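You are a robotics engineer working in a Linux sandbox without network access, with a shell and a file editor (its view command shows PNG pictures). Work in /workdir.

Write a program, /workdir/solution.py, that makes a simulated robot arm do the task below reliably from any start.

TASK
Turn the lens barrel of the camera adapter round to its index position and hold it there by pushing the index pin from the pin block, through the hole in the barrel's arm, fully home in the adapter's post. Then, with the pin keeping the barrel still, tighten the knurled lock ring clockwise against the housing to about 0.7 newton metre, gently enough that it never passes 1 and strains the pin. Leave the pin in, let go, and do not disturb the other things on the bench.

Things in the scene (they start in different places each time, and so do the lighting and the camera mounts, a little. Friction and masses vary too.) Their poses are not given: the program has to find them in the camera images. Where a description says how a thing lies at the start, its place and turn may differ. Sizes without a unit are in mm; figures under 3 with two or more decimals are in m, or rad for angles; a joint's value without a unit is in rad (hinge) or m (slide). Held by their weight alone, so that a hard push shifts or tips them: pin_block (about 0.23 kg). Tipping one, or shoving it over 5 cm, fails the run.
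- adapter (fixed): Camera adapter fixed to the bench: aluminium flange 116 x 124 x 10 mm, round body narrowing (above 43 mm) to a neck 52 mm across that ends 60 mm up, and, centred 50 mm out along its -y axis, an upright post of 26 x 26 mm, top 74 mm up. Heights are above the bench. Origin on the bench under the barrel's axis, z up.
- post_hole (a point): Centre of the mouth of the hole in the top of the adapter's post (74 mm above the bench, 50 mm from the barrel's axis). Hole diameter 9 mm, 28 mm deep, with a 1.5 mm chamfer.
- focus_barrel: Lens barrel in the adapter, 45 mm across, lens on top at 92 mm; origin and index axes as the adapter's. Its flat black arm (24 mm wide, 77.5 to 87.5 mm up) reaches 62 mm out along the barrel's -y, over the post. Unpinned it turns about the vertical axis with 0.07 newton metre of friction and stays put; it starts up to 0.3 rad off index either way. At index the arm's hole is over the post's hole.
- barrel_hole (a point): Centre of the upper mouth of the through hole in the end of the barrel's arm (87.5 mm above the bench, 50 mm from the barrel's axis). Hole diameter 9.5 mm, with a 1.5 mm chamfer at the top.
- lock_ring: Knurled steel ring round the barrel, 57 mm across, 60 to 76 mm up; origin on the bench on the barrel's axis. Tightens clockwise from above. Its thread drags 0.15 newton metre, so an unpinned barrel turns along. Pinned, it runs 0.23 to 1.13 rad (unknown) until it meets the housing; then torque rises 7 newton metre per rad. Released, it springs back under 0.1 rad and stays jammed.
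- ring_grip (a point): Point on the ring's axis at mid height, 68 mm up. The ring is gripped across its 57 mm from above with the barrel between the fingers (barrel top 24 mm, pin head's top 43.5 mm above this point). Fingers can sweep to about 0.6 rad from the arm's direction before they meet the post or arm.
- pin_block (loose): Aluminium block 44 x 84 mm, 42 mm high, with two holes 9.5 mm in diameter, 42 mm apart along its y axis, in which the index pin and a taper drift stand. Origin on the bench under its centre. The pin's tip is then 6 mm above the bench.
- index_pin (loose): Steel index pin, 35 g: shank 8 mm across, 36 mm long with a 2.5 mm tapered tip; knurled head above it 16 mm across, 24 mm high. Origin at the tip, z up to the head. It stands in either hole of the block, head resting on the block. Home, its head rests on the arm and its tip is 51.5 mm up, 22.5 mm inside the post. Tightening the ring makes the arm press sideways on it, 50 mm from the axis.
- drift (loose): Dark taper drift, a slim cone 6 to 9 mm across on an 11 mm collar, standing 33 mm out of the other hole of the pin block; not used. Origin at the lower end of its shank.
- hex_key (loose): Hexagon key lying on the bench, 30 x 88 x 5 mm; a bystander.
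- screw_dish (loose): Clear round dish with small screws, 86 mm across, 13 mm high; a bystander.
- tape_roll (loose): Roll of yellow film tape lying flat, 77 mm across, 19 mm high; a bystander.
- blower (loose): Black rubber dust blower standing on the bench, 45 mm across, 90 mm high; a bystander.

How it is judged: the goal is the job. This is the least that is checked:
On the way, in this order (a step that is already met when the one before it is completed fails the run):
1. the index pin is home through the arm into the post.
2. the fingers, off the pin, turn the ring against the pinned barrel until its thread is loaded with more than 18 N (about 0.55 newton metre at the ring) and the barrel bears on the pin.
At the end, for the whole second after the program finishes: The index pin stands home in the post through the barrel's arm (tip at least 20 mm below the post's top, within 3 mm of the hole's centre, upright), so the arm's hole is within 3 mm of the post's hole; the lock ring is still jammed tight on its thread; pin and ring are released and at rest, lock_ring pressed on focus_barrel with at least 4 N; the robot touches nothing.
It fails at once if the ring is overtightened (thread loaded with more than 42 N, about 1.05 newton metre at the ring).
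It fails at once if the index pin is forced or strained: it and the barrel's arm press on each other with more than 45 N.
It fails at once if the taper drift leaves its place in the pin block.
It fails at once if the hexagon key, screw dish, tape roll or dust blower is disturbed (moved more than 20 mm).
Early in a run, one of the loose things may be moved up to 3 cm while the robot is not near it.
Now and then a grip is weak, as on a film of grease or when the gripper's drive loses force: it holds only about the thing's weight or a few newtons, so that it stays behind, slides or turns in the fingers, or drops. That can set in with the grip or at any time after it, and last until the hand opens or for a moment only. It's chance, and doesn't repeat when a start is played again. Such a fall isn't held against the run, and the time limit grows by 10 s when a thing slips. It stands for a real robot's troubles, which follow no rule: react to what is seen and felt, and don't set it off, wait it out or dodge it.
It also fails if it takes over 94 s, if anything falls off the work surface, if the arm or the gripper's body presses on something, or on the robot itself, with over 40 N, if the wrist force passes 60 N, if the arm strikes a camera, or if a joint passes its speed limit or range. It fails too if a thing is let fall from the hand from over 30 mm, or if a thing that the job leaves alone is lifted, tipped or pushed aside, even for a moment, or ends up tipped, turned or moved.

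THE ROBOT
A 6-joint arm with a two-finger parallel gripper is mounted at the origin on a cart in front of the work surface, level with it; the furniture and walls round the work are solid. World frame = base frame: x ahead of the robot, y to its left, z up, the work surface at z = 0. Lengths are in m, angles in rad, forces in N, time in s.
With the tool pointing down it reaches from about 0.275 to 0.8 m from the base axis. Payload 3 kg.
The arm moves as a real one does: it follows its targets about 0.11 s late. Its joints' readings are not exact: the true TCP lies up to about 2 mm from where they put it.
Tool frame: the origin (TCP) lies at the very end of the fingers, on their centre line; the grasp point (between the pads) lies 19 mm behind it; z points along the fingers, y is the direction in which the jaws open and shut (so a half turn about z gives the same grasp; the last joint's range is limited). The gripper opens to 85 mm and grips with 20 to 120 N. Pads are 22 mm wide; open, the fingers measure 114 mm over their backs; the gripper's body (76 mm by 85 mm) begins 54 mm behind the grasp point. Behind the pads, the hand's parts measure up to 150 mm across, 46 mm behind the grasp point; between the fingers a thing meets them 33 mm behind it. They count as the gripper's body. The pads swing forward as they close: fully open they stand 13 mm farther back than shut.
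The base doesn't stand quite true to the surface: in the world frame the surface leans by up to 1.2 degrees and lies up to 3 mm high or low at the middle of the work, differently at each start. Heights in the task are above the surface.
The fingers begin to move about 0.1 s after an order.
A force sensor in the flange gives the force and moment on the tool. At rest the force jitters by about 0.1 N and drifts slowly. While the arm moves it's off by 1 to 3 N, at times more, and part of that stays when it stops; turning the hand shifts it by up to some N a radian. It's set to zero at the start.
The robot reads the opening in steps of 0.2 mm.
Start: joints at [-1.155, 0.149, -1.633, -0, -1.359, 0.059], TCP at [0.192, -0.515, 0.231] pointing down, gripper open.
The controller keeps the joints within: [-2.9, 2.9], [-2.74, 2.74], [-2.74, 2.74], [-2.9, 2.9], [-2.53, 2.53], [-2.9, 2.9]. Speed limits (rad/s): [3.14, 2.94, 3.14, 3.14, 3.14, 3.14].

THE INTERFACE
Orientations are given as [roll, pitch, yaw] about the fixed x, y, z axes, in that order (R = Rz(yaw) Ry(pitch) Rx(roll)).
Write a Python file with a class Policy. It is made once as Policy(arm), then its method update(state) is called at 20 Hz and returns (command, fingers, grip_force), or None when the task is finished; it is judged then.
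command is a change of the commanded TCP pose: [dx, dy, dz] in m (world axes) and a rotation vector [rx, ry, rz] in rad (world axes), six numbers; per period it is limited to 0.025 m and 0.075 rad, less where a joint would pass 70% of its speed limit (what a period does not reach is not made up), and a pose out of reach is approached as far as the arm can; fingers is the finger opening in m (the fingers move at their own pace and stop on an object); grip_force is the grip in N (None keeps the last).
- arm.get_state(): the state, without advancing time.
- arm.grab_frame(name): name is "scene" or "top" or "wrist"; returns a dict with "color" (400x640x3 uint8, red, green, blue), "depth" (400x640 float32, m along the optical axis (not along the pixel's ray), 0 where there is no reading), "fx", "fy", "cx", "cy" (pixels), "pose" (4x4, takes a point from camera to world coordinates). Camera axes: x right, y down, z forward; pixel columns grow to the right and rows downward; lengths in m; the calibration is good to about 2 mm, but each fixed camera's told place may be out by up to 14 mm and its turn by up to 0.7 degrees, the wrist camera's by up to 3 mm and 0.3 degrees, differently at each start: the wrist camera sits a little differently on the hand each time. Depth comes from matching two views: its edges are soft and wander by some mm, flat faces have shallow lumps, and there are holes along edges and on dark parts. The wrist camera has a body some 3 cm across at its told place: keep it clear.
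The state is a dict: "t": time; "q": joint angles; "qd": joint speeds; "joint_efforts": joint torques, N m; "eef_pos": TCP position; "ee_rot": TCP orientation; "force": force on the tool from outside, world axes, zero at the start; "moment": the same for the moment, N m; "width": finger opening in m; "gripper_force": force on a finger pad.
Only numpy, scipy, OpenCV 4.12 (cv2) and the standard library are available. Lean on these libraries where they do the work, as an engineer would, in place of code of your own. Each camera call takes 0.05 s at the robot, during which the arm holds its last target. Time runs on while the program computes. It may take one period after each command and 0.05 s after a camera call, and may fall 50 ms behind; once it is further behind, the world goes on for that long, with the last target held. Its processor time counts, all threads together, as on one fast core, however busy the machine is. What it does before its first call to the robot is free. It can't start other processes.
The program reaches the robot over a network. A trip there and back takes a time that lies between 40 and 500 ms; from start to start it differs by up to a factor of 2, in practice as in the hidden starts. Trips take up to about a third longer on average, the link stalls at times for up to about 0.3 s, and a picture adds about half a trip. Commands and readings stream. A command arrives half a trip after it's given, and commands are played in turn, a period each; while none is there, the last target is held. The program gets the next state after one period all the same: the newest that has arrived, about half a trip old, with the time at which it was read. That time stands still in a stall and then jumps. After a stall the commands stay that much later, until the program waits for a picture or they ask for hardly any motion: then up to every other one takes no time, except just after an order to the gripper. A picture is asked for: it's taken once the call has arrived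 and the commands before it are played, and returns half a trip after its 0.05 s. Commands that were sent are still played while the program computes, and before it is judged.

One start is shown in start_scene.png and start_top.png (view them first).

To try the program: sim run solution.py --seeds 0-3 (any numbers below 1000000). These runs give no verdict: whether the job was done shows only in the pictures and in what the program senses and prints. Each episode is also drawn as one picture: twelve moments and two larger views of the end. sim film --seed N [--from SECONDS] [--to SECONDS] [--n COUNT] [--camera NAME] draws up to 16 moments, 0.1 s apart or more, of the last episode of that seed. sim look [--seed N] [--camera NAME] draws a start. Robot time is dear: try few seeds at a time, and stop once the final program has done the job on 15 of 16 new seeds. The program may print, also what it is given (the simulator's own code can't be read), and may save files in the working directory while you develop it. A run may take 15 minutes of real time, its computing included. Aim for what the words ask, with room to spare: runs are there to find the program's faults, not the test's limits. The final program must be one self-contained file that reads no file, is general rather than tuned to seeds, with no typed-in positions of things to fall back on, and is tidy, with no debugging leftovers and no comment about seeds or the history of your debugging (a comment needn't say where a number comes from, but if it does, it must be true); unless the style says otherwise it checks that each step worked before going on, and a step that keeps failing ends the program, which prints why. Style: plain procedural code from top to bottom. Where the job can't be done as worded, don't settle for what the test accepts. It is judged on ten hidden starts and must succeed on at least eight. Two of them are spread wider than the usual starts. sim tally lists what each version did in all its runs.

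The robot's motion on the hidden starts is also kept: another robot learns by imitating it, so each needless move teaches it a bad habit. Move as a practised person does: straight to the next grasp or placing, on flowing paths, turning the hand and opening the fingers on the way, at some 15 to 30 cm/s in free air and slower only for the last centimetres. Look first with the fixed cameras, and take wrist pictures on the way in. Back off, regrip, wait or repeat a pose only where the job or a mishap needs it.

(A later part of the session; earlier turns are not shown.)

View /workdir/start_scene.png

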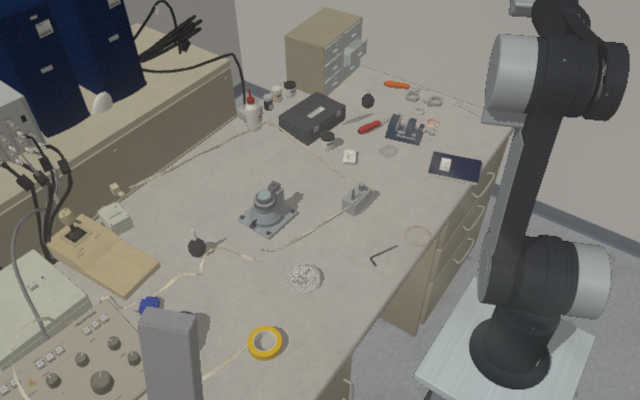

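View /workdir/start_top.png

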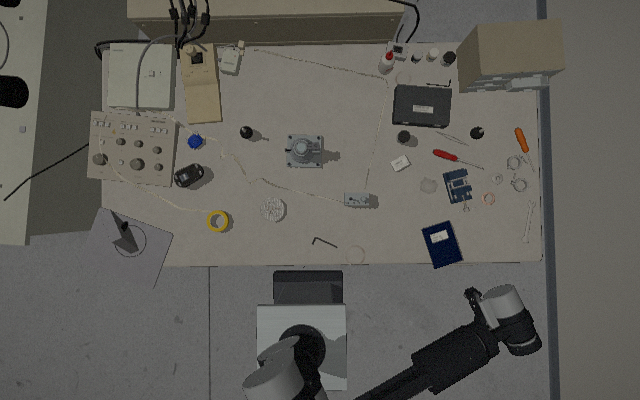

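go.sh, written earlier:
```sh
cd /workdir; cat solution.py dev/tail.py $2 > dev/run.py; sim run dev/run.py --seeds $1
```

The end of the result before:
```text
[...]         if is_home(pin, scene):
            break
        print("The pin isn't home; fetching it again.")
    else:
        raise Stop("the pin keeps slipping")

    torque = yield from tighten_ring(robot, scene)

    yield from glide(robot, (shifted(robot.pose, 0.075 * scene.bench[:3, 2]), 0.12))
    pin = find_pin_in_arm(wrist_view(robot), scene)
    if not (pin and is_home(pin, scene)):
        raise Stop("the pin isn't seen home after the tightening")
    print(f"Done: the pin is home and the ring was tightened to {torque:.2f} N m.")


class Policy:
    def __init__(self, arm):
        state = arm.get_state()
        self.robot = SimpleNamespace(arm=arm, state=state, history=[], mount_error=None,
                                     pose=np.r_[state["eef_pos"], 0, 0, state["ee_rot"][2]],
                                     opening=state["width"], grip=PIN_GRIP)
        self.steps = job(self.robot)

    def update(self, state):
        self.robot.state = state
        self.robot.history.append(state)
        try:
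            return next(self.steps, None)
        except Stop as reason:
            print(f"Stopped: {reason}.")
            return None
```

```bash
cd /workdir && cat solution.py
```

```bash
cd /workdir && sim run solution.py --seeds 200-207
```

```text
"""Index the lens barrel with the pin, then tighten the lock ring.

The top camera finds the adapter and the pin block; wrist pictures on the way in refine them.
The pin's tip goes into the hole in the barrel's arm, swings the arm round to index, and is
pushed home in the post. The ring is then turned by feel. Steps that move the robot are
generators which yield one command per period.
"""
from types import SimpleNamespace

import cv2
import numpy as np
from scipy import ndimage
from scipy.optimize import least_squares
from scipy.spatial.transform import Rotation

MM = 1e-3
PERIOD = 0.05
TRIES = 4

# The parts; heights are above the bench.
BLOCK_TOP = 42 * MM
POST_TOP = 74 * MM
ARM_TOP = 87.5 * MM
HOLE = (0.0, -50 * MM)
SHANK, HEAD, HEAD_RADIUS = 36 * MM, 24 * MM, 8 * MM
HOME = ARM_TOP - SHANK
RING_SIZE = 57 * MM

# The hand: the wrist camera's told mount, and how far the pads' side faces lie towards it.
CAMERA_PLACE = np.array([70.45, 17.61, -143.25]) * MM
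CAMERA_PITCH = 0.2798
PAD_FACE = 10.55 * MM
WRIST_RANGE = 2.8

EDGE_STEP = 8 * MM          # drop in height that makes an edge in a depth picture

# Handling the pin.
PIN_OPENING, PIN_GRIP = 36 * MM, 40.0
PIN_DEPTH_BIAS = 0.9 * MM   # soft depth edges make the thin pin seem this much farther from the camera
PIN_BITE = 18 * MM          # length of the head between the pads
HOVER = 135 * MM            # height of the tip for the picture over the adapter
PUSH_LEAD = 7 * MM          # how far the target may run ahead of the hand while pushing
TOUCH, PUSH = 5.0, 15.0     # N: counts as contact; the push aimed at against an obstacle

# Handling the ring.
RING_OPENING, RING_GRIP = 74 * MM, 42.0
RING_LEVEL = 56 * MM        # height of the TCP
SWEEP = 0.8                 # rad either side of jaws square to the barrel's arm
TORQUE = 0.70
TWIST_STIFFNESS = 3.9       # N m/rad: thread and hand in series, at their stiffest


class Stop(Exception):
    """A step can't be completed."""


# ---------------------------------------------------------------- geometry

def frame(rotvec=(0, 0, 0), place=(0, 0, 0)):
    matrix = np.eye(4)
    matrix[:3, :3] = cv2.Rodrigues(np.array(rotvec, float))[0]
    matrix[:3, 3] = place
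    return matrix


def flat(x, y, turn):
    return frame((0, 0, turn), (x, y, 0))


def carry(matrix, points):
    return np.asarray(points) @ matrix[:3, :3].T + matrix[:3, 3]


def rotvec_between(start, end):
    return Rotation.from_matrix(end[:3, :3] @ start[:3, :3].T).as_rotvec()


def hand_frame(pose):
    """A hand pose is [x, y, z, lean about x, lean about y, yaw]; without lean it points down."""
    return frame((*pose[3:5], 0), pose[:3]) @ frame((0, 0, pose[5])) @ frame((np.pi, 0, 0))


def measured_frame(state):
    return frame(Rotation.from_euler("xyz", state["ee_rot"]).as_rotvec(), state["eef_pos"])


def hand_pose(bench, place, yaw, tilt=(0, 0), point=(0, 0, 0)):
    """The pose that puts the tool's `point` at `place` on the bench.

    What points straight down is the tool's z axis, tilted by `tilt` towards its x and y.
    """
    c, s = np.cos(yaw), np.sin(yaw)
    lean = rotvec_between(np.eye(4), bench)[:2] + np.array([[-s, c], [c, s]]) @ tilt
    pose = np.r_[carry(bench, place), lean, yaw]
    return shifted(pose, -hand_frame(pose)[:3, :3] @ point)


def shifted(pose, change):
    return pose + np.r_[change, 0, 0, 0]


def yaw_limits(place):
    """The yaws that the last joint allows over `place`."""
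    return np.arctan2(place[1], place[0]) + np.array([-WRIST_RANGE, WRIST_RANGE])


def choose_yaw(yaw, place, near, spare=0.0):
    """Of the allowed yaws a half turn apart, the one closest to `near`."""
    low, high = yaw_limits(place)
    return min((y for y in yaw + np.pi * np.arange(-3, 4) if low + spare < y < high - spare),
               key=lambda y: abs(y - near))


# ------------------------------------------------- models of the parts, mm

def strokes(*corners, step=1.5):
    """A polyline given in mm, as short segments in m."""
    parts = []
    for a, b in zip(corners[:-1], corners[1:]):
        p = np.linspace(a, b, max(2, int(np.linalg.norm(np.subtract(b, a)) / step) + 1))
        parts.append(np.stack([p[:-1], p[1:]], 1))
    return np.vstack(parts) * MM


def rectangle(x0, x1, y0, y1, z, step=1.5):
    return strokes((x0, y0, z), (x1, y0, z), (x1, y1, z), (x0, y1, z), (x0, y0, z), step=step)


def circle(radius, z, count=48):
    a = np.linspace(0, 2 * np.pi, count + 1)
    return strokes(*np.c_[radius * np.cos(a), radius * np.sin(a), np.full(count + 1, z)], step=np.inf)


def adapter_heights(x, y):
    r = np.hypot(x, y)
    post = (abs(x) < 13) & (y < 0) & (y > -63)
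    flange = (abs(x) < 58) & (abs(y + 6) < 62)
    return np.select([r < 22.5, post, r < 28.5, r < 42, flange], [92, 85, 76, 35, 10], 0)


def block_heights(x, y):
    return 44 * ((abs(x) < 23) & (abs(y) < 43))


def lying_pin_heights(x, y):
    """About the middle of the pin, its tip towards +x."""
    return np.select([(abs(x + 18) < 12) & (abs(y) < 9), (abs(x) < 30) & (abs(y) < 5)], [16, 12], 0)


def hand_heights(x, y, opening):
    """The underside of a hand that points down, above its fingertips."""
    x, out = abs(x), abs(y) - opening / 2
    fingers = (x < 13) & (out > -1) & (out < 17)
    return np.select([fingers, (x < 20) & (out < 30), (x < 22) & (out < 45), (x < 40) & (abs(y) < 45)],
                     [0, 35, 50, 70], 200)


def pad_setback(opening):
    """How far the fingertips stand behind the TCP, in m."""
    return 13 * MM * (opening / (85 * MM)) ** 2.6


def pin_distance(points, centre, axis):
    """Signed distance to a pin whose head has this centre and whose tip lies along `axis`, in m."""
    along = (points - centre) @ axis
    across = np.linalg.norm(points - centre - np.outer(along, axis), axis=1)
    head = np.maximum(across - HEAD_RADIUS, abs(along) - HEAD / 2)
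    shank = np.maximum(across - 4 * MM, abs(along - (HEAD + SHANK) / 2) - SHANK / 2)
    return np.minimum(head, shank)


CAMERA = frame((0, -CAMERA_PITCH, 0), CAMERA_PLACE) @ frame((0, 0, np.pi / 2))
HOUSING_EDGES = np.vstack([rectangle(-58, 58, -68, 56, 10, step=4),     # flange
                           rectangle(-13, 13, -63, -37, 74),            # post
                           circle(28.5, 76)])                           # ring
BARREL_EDGES = np.vstack([strokes((-12, -38, 87.5), (-12, -62, 87.5), (12, -62, 87.5), (12, -38, 87.5)),
                          strokes((-8, -25, 87.5), (-8, -37, 87.5)),
                          strokes((8, -25, 87.5), (8, -37, 87.5)),
                          circle(15, 92)])                              # lens
HEAD_EDGES = circle(8, 0, count=32)


# -------------------------------------------------------------- perception

def camera_points(picture):
    depth = picture["depth"]
    v, u = np.indices(depth.shape, dtype=np.float32)
    x, y = (u - picture["cx"]) / picture["fx"], (v - picture["cy"]) / picture["fy"]
    return np.dstack([x * depth, y * depth, depth])


def make_view(picture):
    """A picture with its points given in a frame that lies on the bench."""
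    local, valid = camera_points(picture), picture["depth"] > 0
    low = carry(picture["pose"], local[::4, ::4][valid[::4, ::4]])
    low = low[(abs(low[:, 2]) < 0.05) & (abs(np.hypot(low[:, 0], low[:, 1]) - 0.56) < 0.29)]
    if len(low) < 300:
        raise Stop("the camera doesn't show the bench")
    basis = np.c_[low[:, :2], np.ones(len(low))]
    plane = np.array([0, 0, np.median(low[:, 2])])
    for tolerance in (0.02, 0.01, 0.006, 0.004):
        on = abs(low[:, 2] - basis @ plane) < tolerance
        plane = np.linalg.lstsq(basis[on], low[on, 2], rcond=None)[0]
    bench = frame((plane[1], -plane[0], 0), (0, 0, plane[2]))
    pose = np.linalg.inv(bench) @ picture["pose"]
    points = cv2.transform(local, pose[:3])
    height = np.where(valid, points[..., 2], 0).astype(np.float32)
    return SimpleNamespace(
        bench=bench, to_camera=np.linalg.inv(pose), points=points[valid],
        height=np.where(valid, height, cv2.dilate(height, np.ones((3, 3)))),
        shade=np.log(picture["color"].astype(np.float32) + 12),
        focal=np.array([picture["fx"], picture["fy"]]), centre=np.array([picture["cx"], picture["cy"]]))


def mount_error(picture, opening):
    """How far the pads' grey side faces appear from where they are (tool frame), or None."""
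    valid = picture["depth"] > 0
    points = carry(CAMERA, camera_points(picture)[valid])
    band = (abs(points[:, 2] + 20 * MM) < 10 * MM) & (abs(points[:, 0] - PAD_FACE) < 6 * MM)
    points, grey = points[band], picture["color"][valid][band].mean(1)
    centres = []
    for side in (-1, 1):
        pad = abs(side * points[:, 1] - opening / 2 - 4.1 * MM) < 7 * MM
        if pad.sum() < 100:
            return None
        centres.append(np.median(points[pad & (grey > 0.7 * np.percentile(grey[pad], 90))], axis=0))
    error = np.r_[np.mean(centres, axis=0)[:2] - (PAD_FACE, 0), 0]
    return error if np.linalg.norm(error) < 5 * MM else None


def wrist_view(robot):
    """Take a wrist picture; the first one that shows the pads also corrects the camera's mount."""
    picture = robot.arm.grab_frame("wrist")
    robot.state = robot.arm.get_state()
    if robot.mount_error is None:
        robot.mount_error = mount_error(picture, robot.state["width"])
    hand = picture["pose"] @ np.linalg.inv(CAMERA)
    mount = CAMERA if robot.mount_error is None else frame(place=-robot.mount_error) @ CAMERA
    view = make_view(dict(picture, pose=hand @ mount))
    view.to_tool = np.linalg.inv(hand) @ view.bench
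    return view


def project(view, points):
    local = carry(view.to_camera, points)
    return local[..., :2] / local[..., 2:] * view.focal + view.centre


def points_near(points, centre, radius, low, high):
    points = points[(points[:, 2] > low) & (points[:, 2] < high)]
    return points[np.hypot(*(points[:, :2] - centre[:2]).T) < radius]


def height_map(points, centre, half, cell):
    """Mean height (mm) on a grid reaching `half` cells from `centre`, and which cells were seen."""
    size = 2 * half + 1
    cells = np.rint((points[:, :2] - centre[:2]) / cell).astype(int) + half
    inside = ((cells >= 0) & (cells < size)).all(1)
    index = np.ravel_multi_index(cells[inside].T, size)
    count = np.bincount(index, minlength=size.prod()).reshape(size)
    total = np.bincount(index, np.clip(points[inside, 2] / MM, 0, 130), size.prod()).reshape(size)
    return np.float32(total / np.maximum(count, 1)), count > 0


def match_shape(points, heights, radius, turns, centre, reach, cell=4 * MM, hidden=0.4):
    """Best (x, y, turn) of a height template within `reach` of `centre`, and its relative misfit.

    The bench round the shape is compared too. An unseen cell costs `hidden` times an empty one.
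    """
    margin, span = int(radius / cell), (np.full(2, reach) / cell).astype(int)
    height, seen = height_map(points, centre, span + margin, cell)
    weight = np.where(seen, np.float32(1), np.float32(hidden))
    x, y = np.mgrid[-margin:margin + 1, -margin:margin + 1] * cell / MM
    misfit = []
    for turn in turns:
        c, s = np.cos(turn), np.sin(turn)
        shape = np.float32(heights(c * x + s * y, c * y - s * x))
        window = np.float32(ndimage.binary_dilation(shape > 0, iterations=4))
        shape = cv2.GaussianBlur(shape, (0, 0), 0.8)
        cost = (cv2.matchTemplate(height ** 2, window, cv2.TM_CCORR)
                - 2 * cv2.matchTemplate(height, shape, cv2.TM_CCORR)
                + cv2.matchTemplate(weight, shape ** 2, cv2.TM_CCORR))
        misfit.append(cost / (shape ** 2).sum())
    k, i, j = np.unravel_index(np.argmin(misfit), np.shape(misfit))
    return np.r_[centre[:2] + ((i, j) - span) * cell, turns[k]], misfit[k][i, j]


def find_edges(view, segments, reach, by_colour):
    """Search across each visible segment for an edge: which were found, their pixels and normals."""
    ends = project(view, segments)
    middle, along = ends.mean(1), ends[:, 1] - ends[:, 0]
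    normal = np.c_[-along[:, 1], along[:, 0]] / np.linalg.norm(along, axis=1, keepdims=True)
    shift = np.arange(-reach - 1, reach + 1.01, 0.25)
    pixels = np.float32(middle[:, None] + normal[:, None] * shift[:, None])
    drop = segments[:, :1, 2] - cv2.remap(view.height, pixels, None, cv2.INTER_LINEAR)
    if by_colour:
        profile = cv2.remap(view.shade, pixels, None, cv2.INTER_LINEAR)
    else:
        profile = 0.4 * np.clip(drop / EDGE_STEP, 0, 1)[..., None]
    in_image = ((middle > 3) & (middle < np.array(view.height.shape[::-1]) - 4)).all(1)
    visible = in_image & (drop[:, len(shift) // 2] > -6 * MM)
    strength, shift = np.linalg.norm(profile[:, 6:] - profile[:, :-6], axis=2), shift[3:-3]
    best = np.argmax(strength * np.exp(-0.5 * (shift / reach) ** 2), axis=1)
    rows = np.arange(len(best))
    peak = strength[rows, best]
    weight = np.clip(strength - 0.6 * peak[:, None], 0, None) * (abs(shift - shift[best, None]) < 1.1)
    offset = weight @ shift / (weight.sum(1) + 1e-9)
    if not by_colour:       # where a side face shows, the step is found part way down it
        outward = np.sign(profile[rows, best + 6, 0] - profile[rows, best, 0])
        down = ((project(view, segments.mean(1) - (0, 0, EDGE_STEP / 2)) - middle) * normal).sum(1)
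        offset -= outward * np.maximum(outward * down, 0)
    found = np.flatnonzero(visible & (peak > 0.07) & (best > 0) & (best < len(shift) - 1))
    return found, (middle + normal * offset[:, None])[found], normal[found]


def fit_edges(view, model, guess, scale, reaches):
    """Fit the segments model(x) to the depth edges within `reaches` pixels, then to the colour edges too.

    Returns x and the share of the model that lies on an edge.
    """
    x = guess
    for reach, kinds in [(r, [False]) for r in reaches] + [(2.5, [False, True]), (2, [False, True])]:
        segments = model(x)
        edges = [find_edges(view, segments, reach, by_colour) for by_colour in kinds]
        found, pixel, normal = map(np.concatenate, zip(*edges))

        def residual(y):
            miss = ((project(view, model(y)[found].mean(1)) - pixel) * normal).sum(1)
            return np.r_[miss, 0.3 * (y - guess) / scale]

        fit = least_squares(residual, x, x_scale=scale, loss="cauchy", f_scale=reach / 4, max_nfev=10, ftol=1e-3)
        x = fit.x
    return x, np.sum(abs(fit.fun[:len(found)]) < 0.8) / (2 * len(segments))


def survey(robot):
    """Rough (x, y, turn) of the adapter and the pin block anywhere in reach, from the top camera."""
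    area = np.array([0.52, 0.0]), (0.27, 0.5)
    for _ in range(TRIES):
        picture = robot.arm.grab_frame("top")
        points = make_view(picture).points
        grey = picture["color"].mean(2)[picture["depth"] > 0]
        points[grey < 0.35 * np.median(grey[abs(points[:, 2]) < 5 * MM]), 2] = 0     # black things aren't aluminium
        adapter, misfit_a = match_shape(points, adapter_heights, 0.072, np.arange(-24, 24) * np.pi / 24, *area)
< truncated lines 345-574 >
...of the goal ends the push; elsewhere the hand gives
    way sideways, and stops only if it gets no further.
    """
    def lined_up():
        return np.linalg.norm(np.cross(robot.state["eef_pos"] - goal[:3], up)) < 2 * MM

    yield from hold(robot, lined_up, 0.8)
    level, aside, trail = (robot.pose - goal)[:3] @ up, np.zeros(3), []
    for _ in range(round(12 / PERIOD)):
        left = (robot.state["eef_pos"] - goal[:3]) @ up
        load = robot.state["force"] - zero
        push = load @ up
        trail.append(left)
        stuck = len(trail) > 15 and trail[-15] - left < 0.3 * MM
        if left < 1.5 * MM or (push > TOUCH and (left < seat or stuck)):
            break
        wanted = max(left - PUSH_LEAD * (1 - max(push - 2, 0) / PUSH), 0)
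        speed = 0.008 if level < seat - 3 * MM else 0.03
        level += np.clip(wanted - level, -speed * PERIOD, 0.06 * PERIOD if push > TOUCH else 0)
        aside = np.clip(aside + give_way(load - push * up, 3.0), -3 * MM, 3 * MM)
        yield step(robot, shifted(goal, aside + level * up))
    if push > TOUCH:
        yield step(robot, shifted(goal, aside + left * up))
    return left


def look_down(robot, scene, place, yaw, height):
    """Go over `place`, rising first if need be, and take a wrist picture."""
    goal = hand_pose(scene.bench, (*place[:2], height), yaw)
    legs = [(shifted(robot.pose, (0, 0, 0.14 - robot.pose[2])), 0.15)] if robot.pose[2] < 0.13 else []
    yield from glide(robot, *legs, (goal, 0.22))
    return wrist_view(robot)


# ----------------------------------------------------------------- the pin

def look_at_block(robot, scene):
    """The pin as it stands in the block, or None. A second look allows for a block that has moved."""
    robot.opening = PIN_OPENING
    for height in (0.155, 0.19):
        yaw = choose_yaw(scene.block[2] + np.pi / 2, scene.block, robot.pose[5])
        view = yield from look_down(robot, scene, scene.block, yaw, height)
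        pin = find_pin_in_block(view, scene)
        if pin:
            return pin
    return None


def search_pin(robot, scene):
    """Find the pin after it has left the fingers: first where that happened, then further afield."""
    places = [robot.state["eef_pos"], scene.block, scene.adapter, scene.adapter + (0, 0.15, 0)]
    yield from release(robot, max(robot.opening, PIN_OPENING))
    for place in places:
        yaw = np.clip(robot.pose[5], *yaw_limits(place))
        view = yield from look_down(robot, scene, place, yaw, 0.2)
        pin = (find_pin_in_block(view, scene) or find_pin_in_arm(view, scene)
               or find_lying_pin(view, scene, place, reach=0.25, tolerance=0.25))
        if pin:
            return pin
    raise Stop("the pin can't be found standing in a hole or lying on the bench")


def grasp_standing_pin(robot, scene, pin):
    """Take the pin by its head; returns how it is held, or None."""
    yaw = choose_yaw(pin.turn + np.pi / 2, pin.place, robot.pose[5])
    grasp = hand_pose(scene.bench, pin.place - (0, 0, PIN_BITE), yaw)
    above = shifted(grasp, (PIN_BITE + 12 * MM) * scene.bench[:3, 2])
    robot.opening = PIN_OPENING
    far = np.hypot(*(above - robot.pose)[:2]) > 0.07
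    across = [(shifted(above, (0, 0, 0.16 - above[2])), 0.2)] if far else []
    yield from glide(robot, *across, (above, 0.15), (grasp, 0.05))
    if not (yield from close(robot, PIN_GRIP, 2 * HEAD_RADIUS)):
        return None
    centre = carry(np.linalg.inv(measured_frame(robot.state)) @ scene.bench, pin.place - (0, 0, HEAD / 2))
    return np.array([centre[0], 0, centre[2], 0, 0])


def move_lying_pin(robot, scene, pin):
    """Lay a fallen pin in a clear spot with its tip to the right; returns where its head is, or None."""
    yaw = choose_yaw(pin.turn, pin.place, robot.pose[5])
    view = yield from look_down(robot, scene, pin.place, yaw, 0.17)
    pin = find_lying_pin(view, scene, pin.place, reach=0.05, tolerance=0.45)
    if pin is None:
        return None
    spot = find_clear_spot(view, pin.place)
    bench, up = scene.bench, scene.bench[:3, 2]

    for place, yaw, opening, size in floor_grasps(view, pin, yaw)[:2]:
        robot.opening = opening
        grasp = hand_pose(bench, place - (0, 0, pad_setback(opening)), yaw)
        yield from glide(robot, (shifted(grasp, 0.1 * up), 0.15), (shifted(grasp, 0.05 * up), 0.08))
        yield from hold(robot, lambda: arrived(robot, 5 * MM), 0.6)
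        floor = (yield from press(robot, shifted(grasp, -7 * MM * up), up, robot.state["force"], seat=0.011)) - 7 * MM
        if floor < 5 * MM:
            break
    else:
        yield from glide(robot, (shifted(grasp, 0.1 * up), 0.1))
        raise Stop("the fingers don't fit round the fallen pin")
    if robot.mount_error is not None:
        robot.mount_error[2] += floor                   # the touch tells the camera's error in height
    level = floor + 2 * MM - pad_setback(size)
    grasp = hand_pose(bench, (*place[:2], level), yaw)
    yield from glide(robot, (shifted(grasp, 7 * MM * up), 0.04))
    yield from hold(robot, lambda: arrived(robot, 3 * MM), 1.5)
    yield from glide(robot, (grasp, 0.02))
    if not (yield from close(robot, PIN_GRIP, size)):
        return None

    low, high = yaw_limits(spot)
    new_yaw = np.clip(np.unwrap([(low + high) / 2, yaw - pin.turn - np.pi / 2])[1], low, high)
    offset = flat(0, 0, new_yaw - yaw)[:2, :2] @ (place - pin.place)[:2]
    lay = hand_pose(bench, (*(spot + offset), level + MM), new_yaw)
    legs = [(shifted(grasp, 0.13 * up), 0.12), (shifted(lay, 0.13 * up), 0.2),
            (shifted(lay, 0.015 * up), 0.12), (lay, 0.02)]
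    if not (yield from glide(robot, *legs, abort=lambda: slipped_out(robot, size))):
        return None
    yield from hold(robot, lambda: arrived(robot, 2 * MM), 0.8)
    yield from release(robot, opening)
    return spot


def grasp_lying_pin(robot, scene, pin):
    """Take a fallen pin with the hand tilted half way; tilted as far the other way it holds it upright.

    Returns how the pin is held, or None.
    """
    spot = yield from move_lying_pin(robot, scene, pin)
    if spot is None:
        return None
    up = scene.bench[:3, 2]
    held = np.array([-1.6 * MM, 0, 0.5 * MM, np.pi / 4, 0])
    yield from glide(robot, (shifted(robot.pose, 0.04 * up), 0.1))
    robot.opening = PIN_OPENING
    yield from glide(robot, (hand_pose(scene.bench, (*spot, 0.06), -np.pi / 2, -held[3:]), 0.1))
    pin = find_lying_pin(wrist_view(robot), scene, spot, reach=0.05, tolerance=0.45)
    if pin is None or np.cos(pin.turn + np.pi / 2) < 0.7:
        return None
    yaw = np.unwrap([-np.pi / 2, pin.turn])[1]
    grasp = hand_pose(scene.bench, pin.place + (0, 0, MM), yaw, -held[3:], held[:3])
    yield from glide(robot, (shifted(grasp, 0.02 * up), 0.06), (grasp, 0.025))
    yield from hold(robot, lambda: arrived(robot, 1.5 * MM), 0.8)
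    return held if (yield from close(robot, PIN_GRIP, 2 * HEAD_RADIUS)) else None


def square_yaw(scene):
    """Jaws square to the barrel's arm, with the camera on the post's side if the last joint allows."""
    outward = np.unwrap([yaw_limits(scene.adapter).mean(), scene.adapter[2] - np.pi / 2])[1]
    return choose_yaw(outward, scene.adapter, outward, spare=0.2)


def insert_pin(robot, scene, held):
    """Carry the pin to the adapter, swing the barrel to index with it, and push it home.

    Returns whether it went in; if not, it has left the fingers.
    """
    up = scene.bench[:3, 2]
    yaw = square_yaw(scene)

    def tip_at(turn, height):
        place = carry(flat(*scene.adapter[:2], turn), (*HOLE, height))
        return hand_pose(scene.bench, place, yaw, held[3:], pin_tip(held))

    def lost():
        return slipped_out(robot, 2 * HEAD_RADIUS)

    for attempt in range(TRIES):
        height = robot.pose[2]
        lift = [(shifted(robot.pose, 0.04 * up), 0.07)] if height < 0.14 else []
        lift += [(shifted(robot.pose, (0.145 - height) * up), 0.15)] if height < 0.09 else []
        unhide = (1 + attempt) * 8 * MM * np.array([-np.cos(yaw), -np.sin(yaw), 0])    # away from the camera's side
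        hover = shifted(tip_at(scene.swing, HOVER + attempt * 5 * MM), unhide)
        if not (yield from glide(robot, *lift, (hover, 0.2), abort=lost)):
            return False
        view = wrist_view(robot)
        if lost():
            return False
        seen = find_held_pin(view, held)
        if not find_adapter(view, scene) or seen is None:
            print("The picture over the adapter is unclear; looking again.")
            continue
        held, zero = seen, robot.state["force"]

        depth = ARM_TOP - 7.5 * MM
        yield from glide(robot, (tip_at(scene.swing, ARM_TOP + 6 * MM), 0.08), abort=lost)
        if not lost() and (yield from press(robot, tip_at(scene.swing, depth), up, zero)) < 3 * MM:
            arc = np.linspace(scene.swing, scene.adapter[2], 3)[1:]
            yield from glide(robot, *[(tip_at(turn, depth), 0.025) for turn in arc])
            left = yield from press(robot, tip_at(scene.adapter[2], HOME - 4 * MM), up, zero, seat=7 * MM)
            if left < 19 * MM:
                return True
        if lost():
            return False
        print("The pin didn't go in; drawing it back to look again.")
    raise Stop("the pin doesn't go into the post")


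# ---------------------------------------------------------------- the ring

def ring_sweep(scene):
    """First and last yaw of a clockwise sweep that keeps the fingers off the post and the arm."""
    return np.clip(square_yaw(scene) + np.array([SWEEP, -SWEEP]), *yaw_limits(scene.adapter))


def over_ring(scene, height, yaw):
    return hand_pose(scene.bench, (*scene.adapter[:2], height), yaw)


def leave_pin(robot, scene):
    """Let go, move over the ring, and return the pin if it is seen standing in the arm."""
    yield from release(robot, RING_OPENING)
    back = shifted(robot.pose, -0.025 * hand_frame(robot.pose)[:3, 2])
    yield from glide(robot, (back, 0.1), (over_ring(scene, 0.13, ring_sweep(scene)[0]), 0.15))
    return find_pin_in_arm(wrist_view(robot), scene)


def turn_ring(robot, up, last, grip):
    """Grip the ring and turn it clockwise; returns whether the torque came up.

    The target leads the hand as last read by no more than the twist that would bring the
    torque just past its goal, so a late reading can't overtighten the ring.
    """
    start = robot.pose
    if not (yield from close(robot, grip, RING_SIZE)):
        return False
    free = [state for state in robot.history if state["width"] > RING_SIZE + 2 * MM][-6:]
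    force_zero, moment_zero = (np.median([state[key] for state in free], axis=0) for key in ("force", "moment"))
    angles, torques, peak, slipping = [], [], 0.0, 0
    for _ in range(round(12 / PERIOD)):
        turned = rotvec_between(measured_frame(robot.state), hand_frame(start)) @ up
        load = robot.state["force"] - force_zero
        angles.append(turned)
        torques.append((robot.state["moment"] - moment_zero) @ up)
        torque = torques[-1] - sensor_drift(np.array(angles), np.array(torques))
        if torque > TORQUE - 0.02:
            return True
        peak = max(peak, torque)
        slipping = slipping + 1 if torque < peak - 0.12 or robot.state["gripper_force"] < 0.3 * grip else 0
        if slipping > 10 or start[5] - turned < last + 0.02 or np.linalg.norm(load) > 48:
            break
        wanted = max(start[5] - turned - (TORQUE + 0.07 - torque) / TWIST_STIFFNESS, last)
        pose = shifted(robot.pose, give_way(load, 10.0))
        pose[5] += np.clip(wanted - pose[5], -0.45 * PERIOD, 0)
        yield step(robot, pose)
    return False


def sensor_drift(angles, torques):
    """The thread's drag is steady, so its slope over the free run is the sensor's drift with the turn."""
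    free = (angles > 0.14) & (angles < angles[-1] - 0.3)
    if free.sum() < 3:
        return 0.0
    spread = angles[free] - angles[free].mean()
    slope = spread @ torques[free] / (spread @ spread + 0.05)       # damped, as a short run says little
    return np.clip(slope * angles[-1], -0.12, 0.12)


def tighten_ring(robot, scene):
    """Tighten the ring and let go; returns the torque, read as the drop in moment on letting go."""
    up = scene.bench[:3, 2]
    yaw, last = ring_sweep(scene)
    robot.opening = RING_OPENING
    if robot.pose[2] > 0.15:
        yield from glide(robot, (over_ring(scene, 0.14, yaw), 0.2))
    for attempt in range(TRIES):
        yield from glide(robot, (over_ring(scene, RING_LEVEL, yaw), 0.08))
        tight = yield from turn_ring(robot, up, last, RING_GRIP + 7 * attempt)
        yield from release(robot, RING_OPENING)
        yield from hold(robot, lambda: robot.history[-4]["width"] > RING_OPENING - 2 * MM, 0.8)
        if tight:
            loaded = [state["moment"] @ up for state in robot.history if state["gripper_force"] > 0.5 * RING_GRIP]
            torque = np.median(loaded[-5:]) - np.median([state["moment"] @ up for state in robot.history[-3:]])
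            if torque > TORQUE - 0.1:
                return torque
        print("The ring isn't tight yet; taking a new grip.")
        yaw = max(robot.pose[5], last + 0.45) if tight else ring_sweep(scene)[0]
    raise Stop("the ring doesn't come tight")


# ----------------------------------------------------------------- the job

def job(robot):
    scene = survey(robot)
    pin = (yield from look_at_block(robot, scene)) or (yield from search_pin(robot, scene))

    for _ in range(TRIES):
        held = yield from (grasp_lying_pin if pin.lying else grasp_standing_pin)(robot, scene, pin)
        inserted = held is not None and (yield from insert_pin(robot, scene, held))
        pin = (yield from leave_pin(robot, scene)) if inserted else None
        pin = pin or (yield from search_pin(robot, scene))
        if is_home(pin, scene):
            break
        print("The pin isn't home; fetching it again.")
    else:
        raise Stop("the pin keeps slipping")

    torque = yield from tighten_ring(robot, scene)

    yield from glide(robot, (shifted(robot.pose, 0.075 * scene.bench[:3, 2]), 0.12))
    pin = find_pin_in_arm(wrist_view(robot), scene)
    if not (pin and is_home(pin, scene)):
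        raise Stop("the pin isn't seen home after the tightening")
    print(f"Done: the pin is home and the ring was tightened to {torque:.2f} N m.")


class Policy:
    def __init__(self, arm):
        state = arm.get_state()
        self.robot = SimpleNamespace(arm=arm, state=state, history=[], mount_error=None,
                                     pose=np.r_[state["eef_pos"], 0, 0, state["ee_rot"][2]],
                                     opening=state["width"], grip=PIN_GRIP)
        self.steps = job(self.robot)

    def update(self, state):
        self.robot.state = state
        self.robot.history.append(state)
        try:
            return next(self.steps, None)
        except Stop as reason:
            print(f"Stopped: {reason}.")
            return None
```

```text
seed 200: ran (21.19 s, 0.53 s of it while the program computed)
  peaks (forces smoothed over 0.04 s; joint_speed as a share of its limit): {'wrist_N': 31.54, 'joint_speed': 0.35}
  printed:
    Done: the pin is home and the ring was tightened to 0.74 N m.
seed 201: ran (22.41 s, 0.49 s of it while the program computed)
  peaks (forces smoothed over 0.04 s; joint_speed as a share of its limit): {'wrist_N': 19.8, 'joint_speed': 0.36}
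  printed:
    Done: the pin is home and the ring was tightened to 0.70 N m.
seed 202: ran (26.23 s, 0.51 s of it while the program computed)
  peaks (forces smoothed over 0.04 s; joint_speed as a share of its limit): {'wrist_N': 17.74, 'joint_speed': 0.36}
  printed:
    The pin isn't home; fetching it again.
    Done: the pin is home and the ring was tightened to 0.70 N m.
seed 203: ran (22.62 s, 0.52 s of it while the program computed)
  peaks (forces smoothed over 0.04 s; joint_speed as a share of its limit): {'wrist_N': 32.37, 'joint_speed': 0.38}
  printed:
    Done: the pin is home and the ring was tightened to 0.74 N m.
seed 204: ran (22.51 s, 0.5 s of it while the program computed)
  peaks (forces smoothed over 0.04 s; joint_speed as a share of its limit): {'wrist_N': 19.59, 'joint_speed': 0.36}
  printed:
    Done: the pin is home and the ring was tightened to 0.73 N m.
seed 205: ran (22.73 s, 0.49 s of it while the program computed)
  peaks (forces smoothed over 0.04 s; joint_speed as a share of its limit): {'wrist_N': 19.92, 'joint_speed': 0.39}
  printed:
    Done: the pin is home and the ring was tightened to 0.71 N m.
seed 206: ran (21.75 s, 0.51 s of it while the program computed)
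  peaks (forces smoothed over 0.04 s; joint_speed as a share of its limit): {'wrist_N': 25.83, 'joint_speed': 0.52}
  printed:
    Done: the pin is home and the ring was tightened to 0.77 N m.
seed 207: ran (27.58 s, 0.52 s of it while the program computed)
  peaks (forces smoothed over 0.04 s; joint_speed as a share of its limit): {'wrist_N': 28.92, 'joint_speed': 0.37}
  printed:
    The pin isn't home; fetching it again.
    Done: the pin is home and the ring was tightened to 0.76 N m.
seed 200 drawn, picture: /workdir/pics/film_40_200.png
seed 201 drawn, picture: /workdir/pics/film_40_201.png
seed 202 drawn, picture: /workdir/pics/film_40_202.png
seed 203 drawn, picture: /workdir/pics/film_40_203.png
seed 204 drawn, picture: /workdir/pics/film_40_204.png
seed 205 drawn, picture: /workdir/pics/film_40_205.png
seed 206 drawn, picture: /workdir/pics/film_40_206.png
seed 207 drawn, picture: /workdir/pics/film_40_207.png
8 run
```

View /workdir/pics/film_40_202.png

View /workdir/pics/film_40_207.png

```bash
cd /workdir && sed -n 340,580p solution.py; cat dev/go.sh; ls dev data; sim film --help
```

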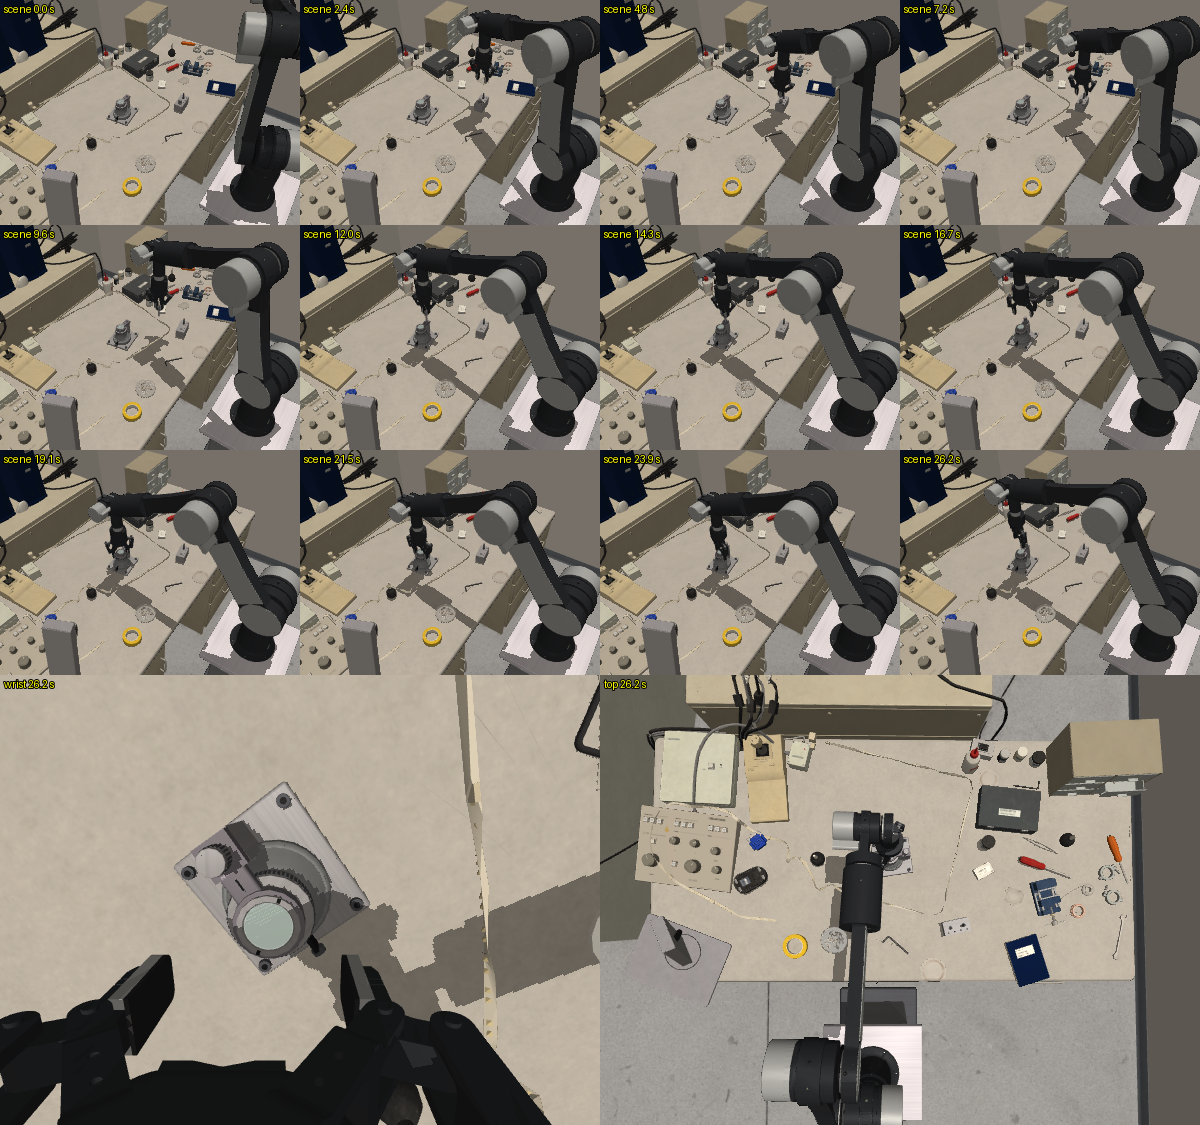

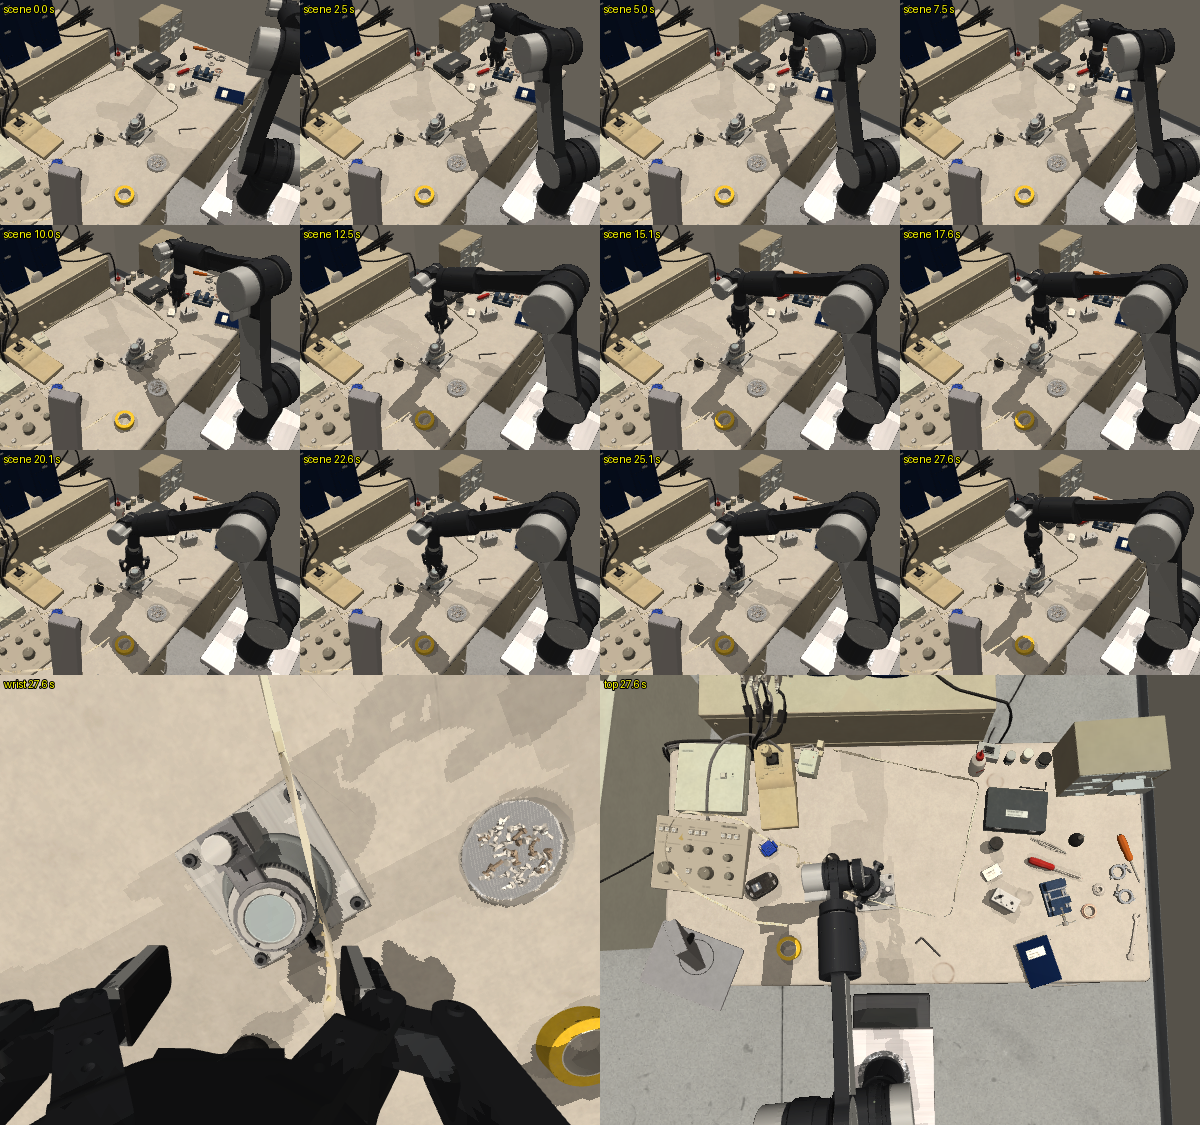

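```text
        picture = robot.arm.grab_frame("top")
        points = make_view(picture).points
        grey = picture["color"].mean(2)[picture["depth"] > 0]
        points[grey < 0.35 * np.median(grey[abs(points[:, 2]) < 5 * MM]), 2] = 0     # black things aren't aluminium
        adapter, misfit_a = match_shape(points, adapter_heights, 0.072, np.arange(-24, 24) * np.pi / 24, *area)
        block, misfit_b = match_shape(points, block_heights, 0.056, np.arange(-8, 8) * np.pi / 16, *area)
        if max(misfit_a, misfit_b) < 0.4:
            return SimpleNamespace(adapter=adapter, swing=adapter[2], block=block, bench=np.eye(4))
    raise Stop("the top camera doesn't show the adapter and the pin block")


def find_adapter(view, scene):
    """Refine the adapter's place and the barrel's turn (`swing`); returns whether they were found."""
    points = view.points[view.points[:, 2] < 0.097]
    turns = scene.adapter[2] + np.linspace(-0.5, 0.5, 11)
    start, _ = match_shape(points, adapter_heights, 0.072, turns, scene.adapter, 0.05)
    arm = points_near(points, start, 66 * MM, ARM_TOP - 3 * MM, ARM_TOP + 3 * MM)[:, :2] - start[:2]
    arm = arm[np.hypot(*arm.T) > 35 * MM]
    if len(arm) < 50:
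        return False
    swing = np.unwrap([start[2], np.arctan2(arm[:, 0].mean(), -arm[:, 1].mean())])[1]

    def model(x):
        return np.vstack([carry(flat(*x[:3]), HOUSING_EDGES), carry(flat(*x[:2], x[3]), BARREL_EDGES)])

    scale = np.array([0.01, 0.01, 0.3, 0.3])
    fits = [fit_edges(view, model, np.r_[start[:2], swing + off, swing], scale, (12, 7, 4))
            for off in (-0.2, 0, 0.2)]
    x, share = max(fits, key=lambda fit: fit[1])
    if share < 0.23:
        return False
    scene.adapter, scene.swing, scene.bench = x[:3], x[3], view.bench
    return True


def find_standing_pin(view, place, low, high, turn):
    """An upright pin near `place` whose head's top is between two heights, or None."""
    points = points_near(view.points, place, 16 * MM, low, high)
    if len(points) < 80:
        return None
    top = points[abs(points[:, 2] - np.percentile(points[:, 2], 70)) < 2 * MM]
    if len(top) < 80:
        return None
    start = np.median(top, axis=0).astype(float)
    x, share = fit_edges(view, lambda p: HEAD_EDGES + (*p, start[2]), start[:2], 3 * MM, (5, 3))
    return SimpleNamespace(lying=False, place=np.r_[x, start[2]], turn=turn) if share > 0.25 else None


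def find_pin_in_block(view, scene):
    """Refine the block's place, and return the pin if it stands in it."""
    points = view.points[view.points[:, 2] < 0.055]
    block, misfit = match_shape(points, block_heights, 0.056, np.arange(-16, 16) * np.pi / 32, scene.block, 0.07)
    if misfit > 0.35:
        return None
    scene.block, scene.bench = block, view.bench
    level = BLOCK_TOP + HEAD
    holes = carry(flat(*block), [(0, -21 * MM, 0), (0, 21 * MM, 0)])
    hole = max(holes, key=lambda h: len(points_near(view.points, h, 13 * MM, level - 2 * MM, level + 2 * MM)))
    return find_standing_pin(view, hole, level - 5 * MM, level + 5 * MM, block[2])


def find_pin_in_arm(view, scene):
    """Refine the adapter's place, and return the pin if it stands in the barrel's arm."""
    if not find_adapter(view, scene):
        return None
    hole = carry(flat(*scene.adapter[:2], scene.swing), (*HOLE, 0))
    return find_standing_pin(view, hole, ARM_TOP + HEAD - 5 * MM, POST_TOP + SHANK + HEAD + 4 * MM, scene.adapter[2])


def is_home(pin, scene):
    miss = pin.place - carry(flat(*scene.adapter), (*HOLE, ARM_TOP + HEAD))
    return not pin.lying and np.hypot(*miss[:2]) < 6 * MM and miss[2] < 1.8 * MM


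def find_lying_pin(view, scene, centre, reach, tolerance):
    """A pin that lies on the bench near `centre`: its head's centre and its tip's direction, or None."""
    points = points_near(view.points, centre, reach + 0.08, -0.01, 0.02)
    x, y, _ = carry(np.linalg.inv(flat(*scene.adapter)), points).T / MM
    points[(abs(x) < 61) & (abs(y + 6) < 65), 2] = 0
    turns = np.arange(-12, 12) * np.pi / 12
    start, misfit = match_shape(points, lying_pin_heights, 0.04, turns, centre, reach, cell=2.5 * MM, hidden=1)
    if misfit > tolerance:
        return None
    head = carry(flat(*start), (-SHANK / 2, 0, 0))
    near = points_near(points, head, 52 * MM, 6 * MM, 20 * MM)

    def residual(x):
        return pin_distance(near, (*x[:2], HEAD_RADIUS), flat(*x)[:3, 0]) / MM

    fits = [least_squares(residual, np.r_[head[:2], start[2] + flip], x_scale=(MM, MM, 0.03), loss="cauchy",
                          max_nfev=25) for flip in (0, np.pi)]
    fit = min(fits, key=lambda fit: fit.cost)
    along = (near[abs(fit.fun) < 1.5, :2] - fit.x[:2]) @ flat(*fit.x)[:2, 0]
    if np.sum(along < HEAD / 2) < 100 or np.sum(along > HEAD) < 30:
        return None
    scene.bench = view.bench
    return SimpleNamespace(lying=True, place=np.r_[fit.x[:2], HEAD_RADIUS], turn=fit.x[2])


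def pin_axis(held):
    """A held pin is [x, y, z of its head's centre, tilt towards x, tilt towards y] in the tool frame."""
    return frame((-held[4], held[3], 0))[:3, 2]


def pin_tip(held):
    return held[:3] + (HEAD / 2 + SHANK) * pin_axis(held)


def find_held_pin(view, held):
    """How the pin sits in the hand, or None. If it hasn't moved, what is known from the grasp counts half."""
    points = carry(view.to_tool, view.points[view.points[:, 2] > 0.097])
    x, y, z = points.T / MM
    points = points[(abs(x) < 60) & (abs(z - 15) < 55) & (abs(y) < np.where((z > 6) | (x > 17), 15, 5.5))][::2]
    if len(points) < 100:
        return None
    scale = np.array([MM, MM, MM, 0.03, 0.03])

    def residual(x):
        return np.r_[pin_distance(points, x[:3], pin_axis(x)) / MM, 0.3 * (x - held) / scale]

    starts = [held + (0, 0, slid, turned, 0) for slid, turned in ((0, 0), (9 * MM, 0), (0, 0.4), (0, -0.4))]
    fit = min((least_squares(residual, x, x_scale=scale, loss="cauchy", f_scale=0.7, max_nfev=15, ftol=1e-3)
               for x in starts), key=lambda fit: fit.cost)
    seen = fit.x + (PIN_DEPTH_BIAS, 0, 0, 0, 0)
    share = np.mean(abs(fit.fun[:len(points)]) < 1.2)
    if share < 0.65:
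        return None
    return seen if np.linalg.norm(pin_tip(seen) - pin_tip(held)) > 1.5 * MM else (seen + held) / 2


def floor_grasps(view, pin, near):
    """Ways to take a lying pin from above as (place, yaw, opening, size), the least obstructed first."""
    cell, half = 3 * MM, 35
    height, _ = height_map(view.points[view.points[:, 2] < 0.11], pin.place, np.full(2, half), cell)
    height = ndimage.grey_opening(height, size=3)       # drops wires and stray points
    cells = pin.place[:2] + np.moveaxis(np.mgrid[-half:half + 1, -half:half + 1], 0, -1) * cell
    options = [(0, 0, 0, 28, 16), (32, 0, 0, 22, 8)]    # across the head or the shank, else end to end
    options += [(18, aside, np.pi / 2, 72, 60) for aside in (0, -7, 7)]
    ranked = []
    for order, (along, aside, turn, opening, size) in enumerate(options):
        place = carry(flat(*pin.place[:2], pin.turn), (along * MM, aside * MM, 0))
        yaw = choose_yaw(pin.turn + turn, place, near)
        x, y = np.moveaxis((cells - place[:2]) @ flat(0, 0, yaw)[:2, :2], -1, 0) / MM
        overlap = np.sum(height > hand_heights(x, y, opening) + 5)
        ranked.append((overlap + order, (place, yaw, opening * MM, size * MM)))
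    return [grasp for _, grasp in sorted(ranked, key=lambda entry: entry[0])]


def find_clear_spot(view, near):
    """The closest place where the pin can lie, its tip to the right, with room for a tilted hand."""
    cell, half = 5 * MM, 70
    height, seen = height_map(view.points[view.points[:, 2] < 0.11], near, np.full(2, half), cell)
    tall = ndimage.binary_opening((height > 15) | ~seen, np.ones((4, 4)))
    low = (height > 2.5) & (height < 15) & ~ndimage.binary_dilation(height > 15, iterations=2)
    spots = near[:2] + np.moveaxis(np.mgrid[-half:half + 1, -half:half + 1], 0, -1) * cell
    distance, reach = np.linalg.norm(spots - near[:2], axis=2), np.linalg.norm(spots, axis=2)
    hand_room = np.roll(ndimage.distance_transform_edt(~tall) * cell - 0.075, -int(0.04 / cell), axis=1)
    pin_room = ndimage.distance_transform_edt(~(tall | low & (distance > 0.055))) * cell - 0.05
    room = np.where(abs(reach - 0.54) < 0.15, np.minimum(hand_room, pin_room), -1)
    best = np.argmax(np.minimum(room, 0.01) - 0.01 * distance)
    if room.flat[best] < -0.01:
        raise Stop("there is no room on the bench to take a new grip on the pin")
    return spots.reshape(-1, 2)[best]


# ------------------------------------------------------------------ motion

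def step(robot, pose):
    """One period's command, which takes the target to `pose`."""
    command = np.r_[pose[:3] - robot.pose[:3], rotvec_between(hand_frame(robot.pose), hand_frame(pose))]
    robot.pose = pose
    return command, robot.opening, robot.grip


def glide(robot, *legs, abort=None):
    """Follow legs of (pose, mean speed), overlapped to round the corners; False if `abort()` cut in."""
    start = here = robot.pose
    moves, end, last = [], 0.0, 0.0
    for goal, speed in legs:
        change = goal - here
        distance, turn = np.linalg.norm(change[:3]), 1.5 * np.linalg.norm(change[3:5]) + abs(change[5])
        duration = max(distance / speed, 2.4 * np.sqrt(distance), turn / 0.85, 0.2)
        begin = end - 0.4 * min(duration, last)
        moves.append((begin, duration, change))
        here, end, last = goal, begin + duration, duration
    t = np.arange(1, np.ceil(end / PERIOD) + 1) * PERIOD
    for offset in sum(np.outer(1 - np.cos(np.pi * np.clip((t - b) / d, 0, 1)), c / 2) for b, d, c in moves):
        if abort and abort():
            return False
        yield step(robot, start + offset)
    return True


def hold(robot, done, seconds):
    """Keep the target until `done()`; returns whether it came about in time."""
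    for _ in range(round(seconds / PERIOD)):
        if done():
            return True
        yield step(robot, robot.pose)
    return False


def arrived(robot, tolerance):
    return np.linalg.norm(robot.state["eef_pos"] - robot.pose[:3]) < tolerance


def slipped_out(robot, size):
    return robot.state["width"] < size - 5 * MM


def close(robot, grip, size):
    """Close on a thing `size` across; returns whether it is firmly between the pads."""
    robot.opening, robot.grip = 0.0, grip
    yield from hold(robot, lambda: robot.state["width"] < size + 2 * MM, 2.0)
    yield from hold(robot, lambda: robot.state["gripper_force"] > 0.6 * grip or slipped_out(robot, size), 0.6)
    return robot.state["gripper_force"] > 0.6 * grip and abs(robot.state["width"] - size) < 4 * MM


def release(robot, opening):
    clear = min(robot.state["width"] + 3 * MM, opening - MM)
    robot.opening = opening
    if not (yield from hold(robot, lambda: robot.state["width"] > clear, 2.5)):
        raise Stop("the fingers don't open")


def give_way(force, dead):
    """One period's shift of the target along a force, for the part of it beyond `dead`."""
    return (force - np.clip(force, -dead, dead)) * 0.25 * MM * PERIOD


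def press(robot, goal, up, zero, seat=0.0):
    """Push down to `goal` by feel, and return how far above it the hand stopped.

    The target never runs far ahead of the hand as last read, which bounds the force whatever
    the link's delay. Contact within `seat` of the goal ends the push; elsewhere the hand gives
    way sideways, and stops only if it gets no further.
    """
    def lined_up():
        return np.linalg.norm(np.cross(robot.state["eef_pos"] - goal[:3], up)) < 2 * MM

    yield from hold(robot, lined_up, 0.8)
cd /workdir; cat solution.py dev/tail.py $2 > dev/run.py; sim run dev/run.py --seeds $1
data:
p0_0.pkl
p0_1.pkl
p0_2.pkl
p0_3.pkl
p0_4.pkl
p0_5.pkl
p1_0.pkl
p1_1.pkl
p1_2.pkl
r0.pkl
r1.pkl
r10.pkl
r11.pkl
r12.pkl
r13.pkl
r14.pkl
r15.pkl
r16.pkl
r17.pkl
r18.pkl
r19.pkl
r2.pkl
r20.pkl
r3.pkl
r4.pkl
r5.pkl
r6.pkl
r7.pkl
r8.pkl
r9.pkl

dev:
all.py
coarse.py
go.sh
inj_again.py
inj_drop.py
inj_multi.py
per.py
pics.py
probe0.py
probe1.py
run.py
show.py
t1.py
t10.py
t11.py
t12.py
t13.py
t2.py
t3.py
t4.py
t5.py
t6.py
t7.py
t8.py
t9.py
tail.py
u.py
v0.py
v1.py
v2.py
v3.py
usage: sim film [-h] [--seed SEED] [--from START] [--to STOP] [--n N]
                [--camera CAMERA]

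options:
  -h, --help       show this help message and exit
  --seed SEED
  --from START
  --to STOP
  --n N
  --camera CAMERA
```

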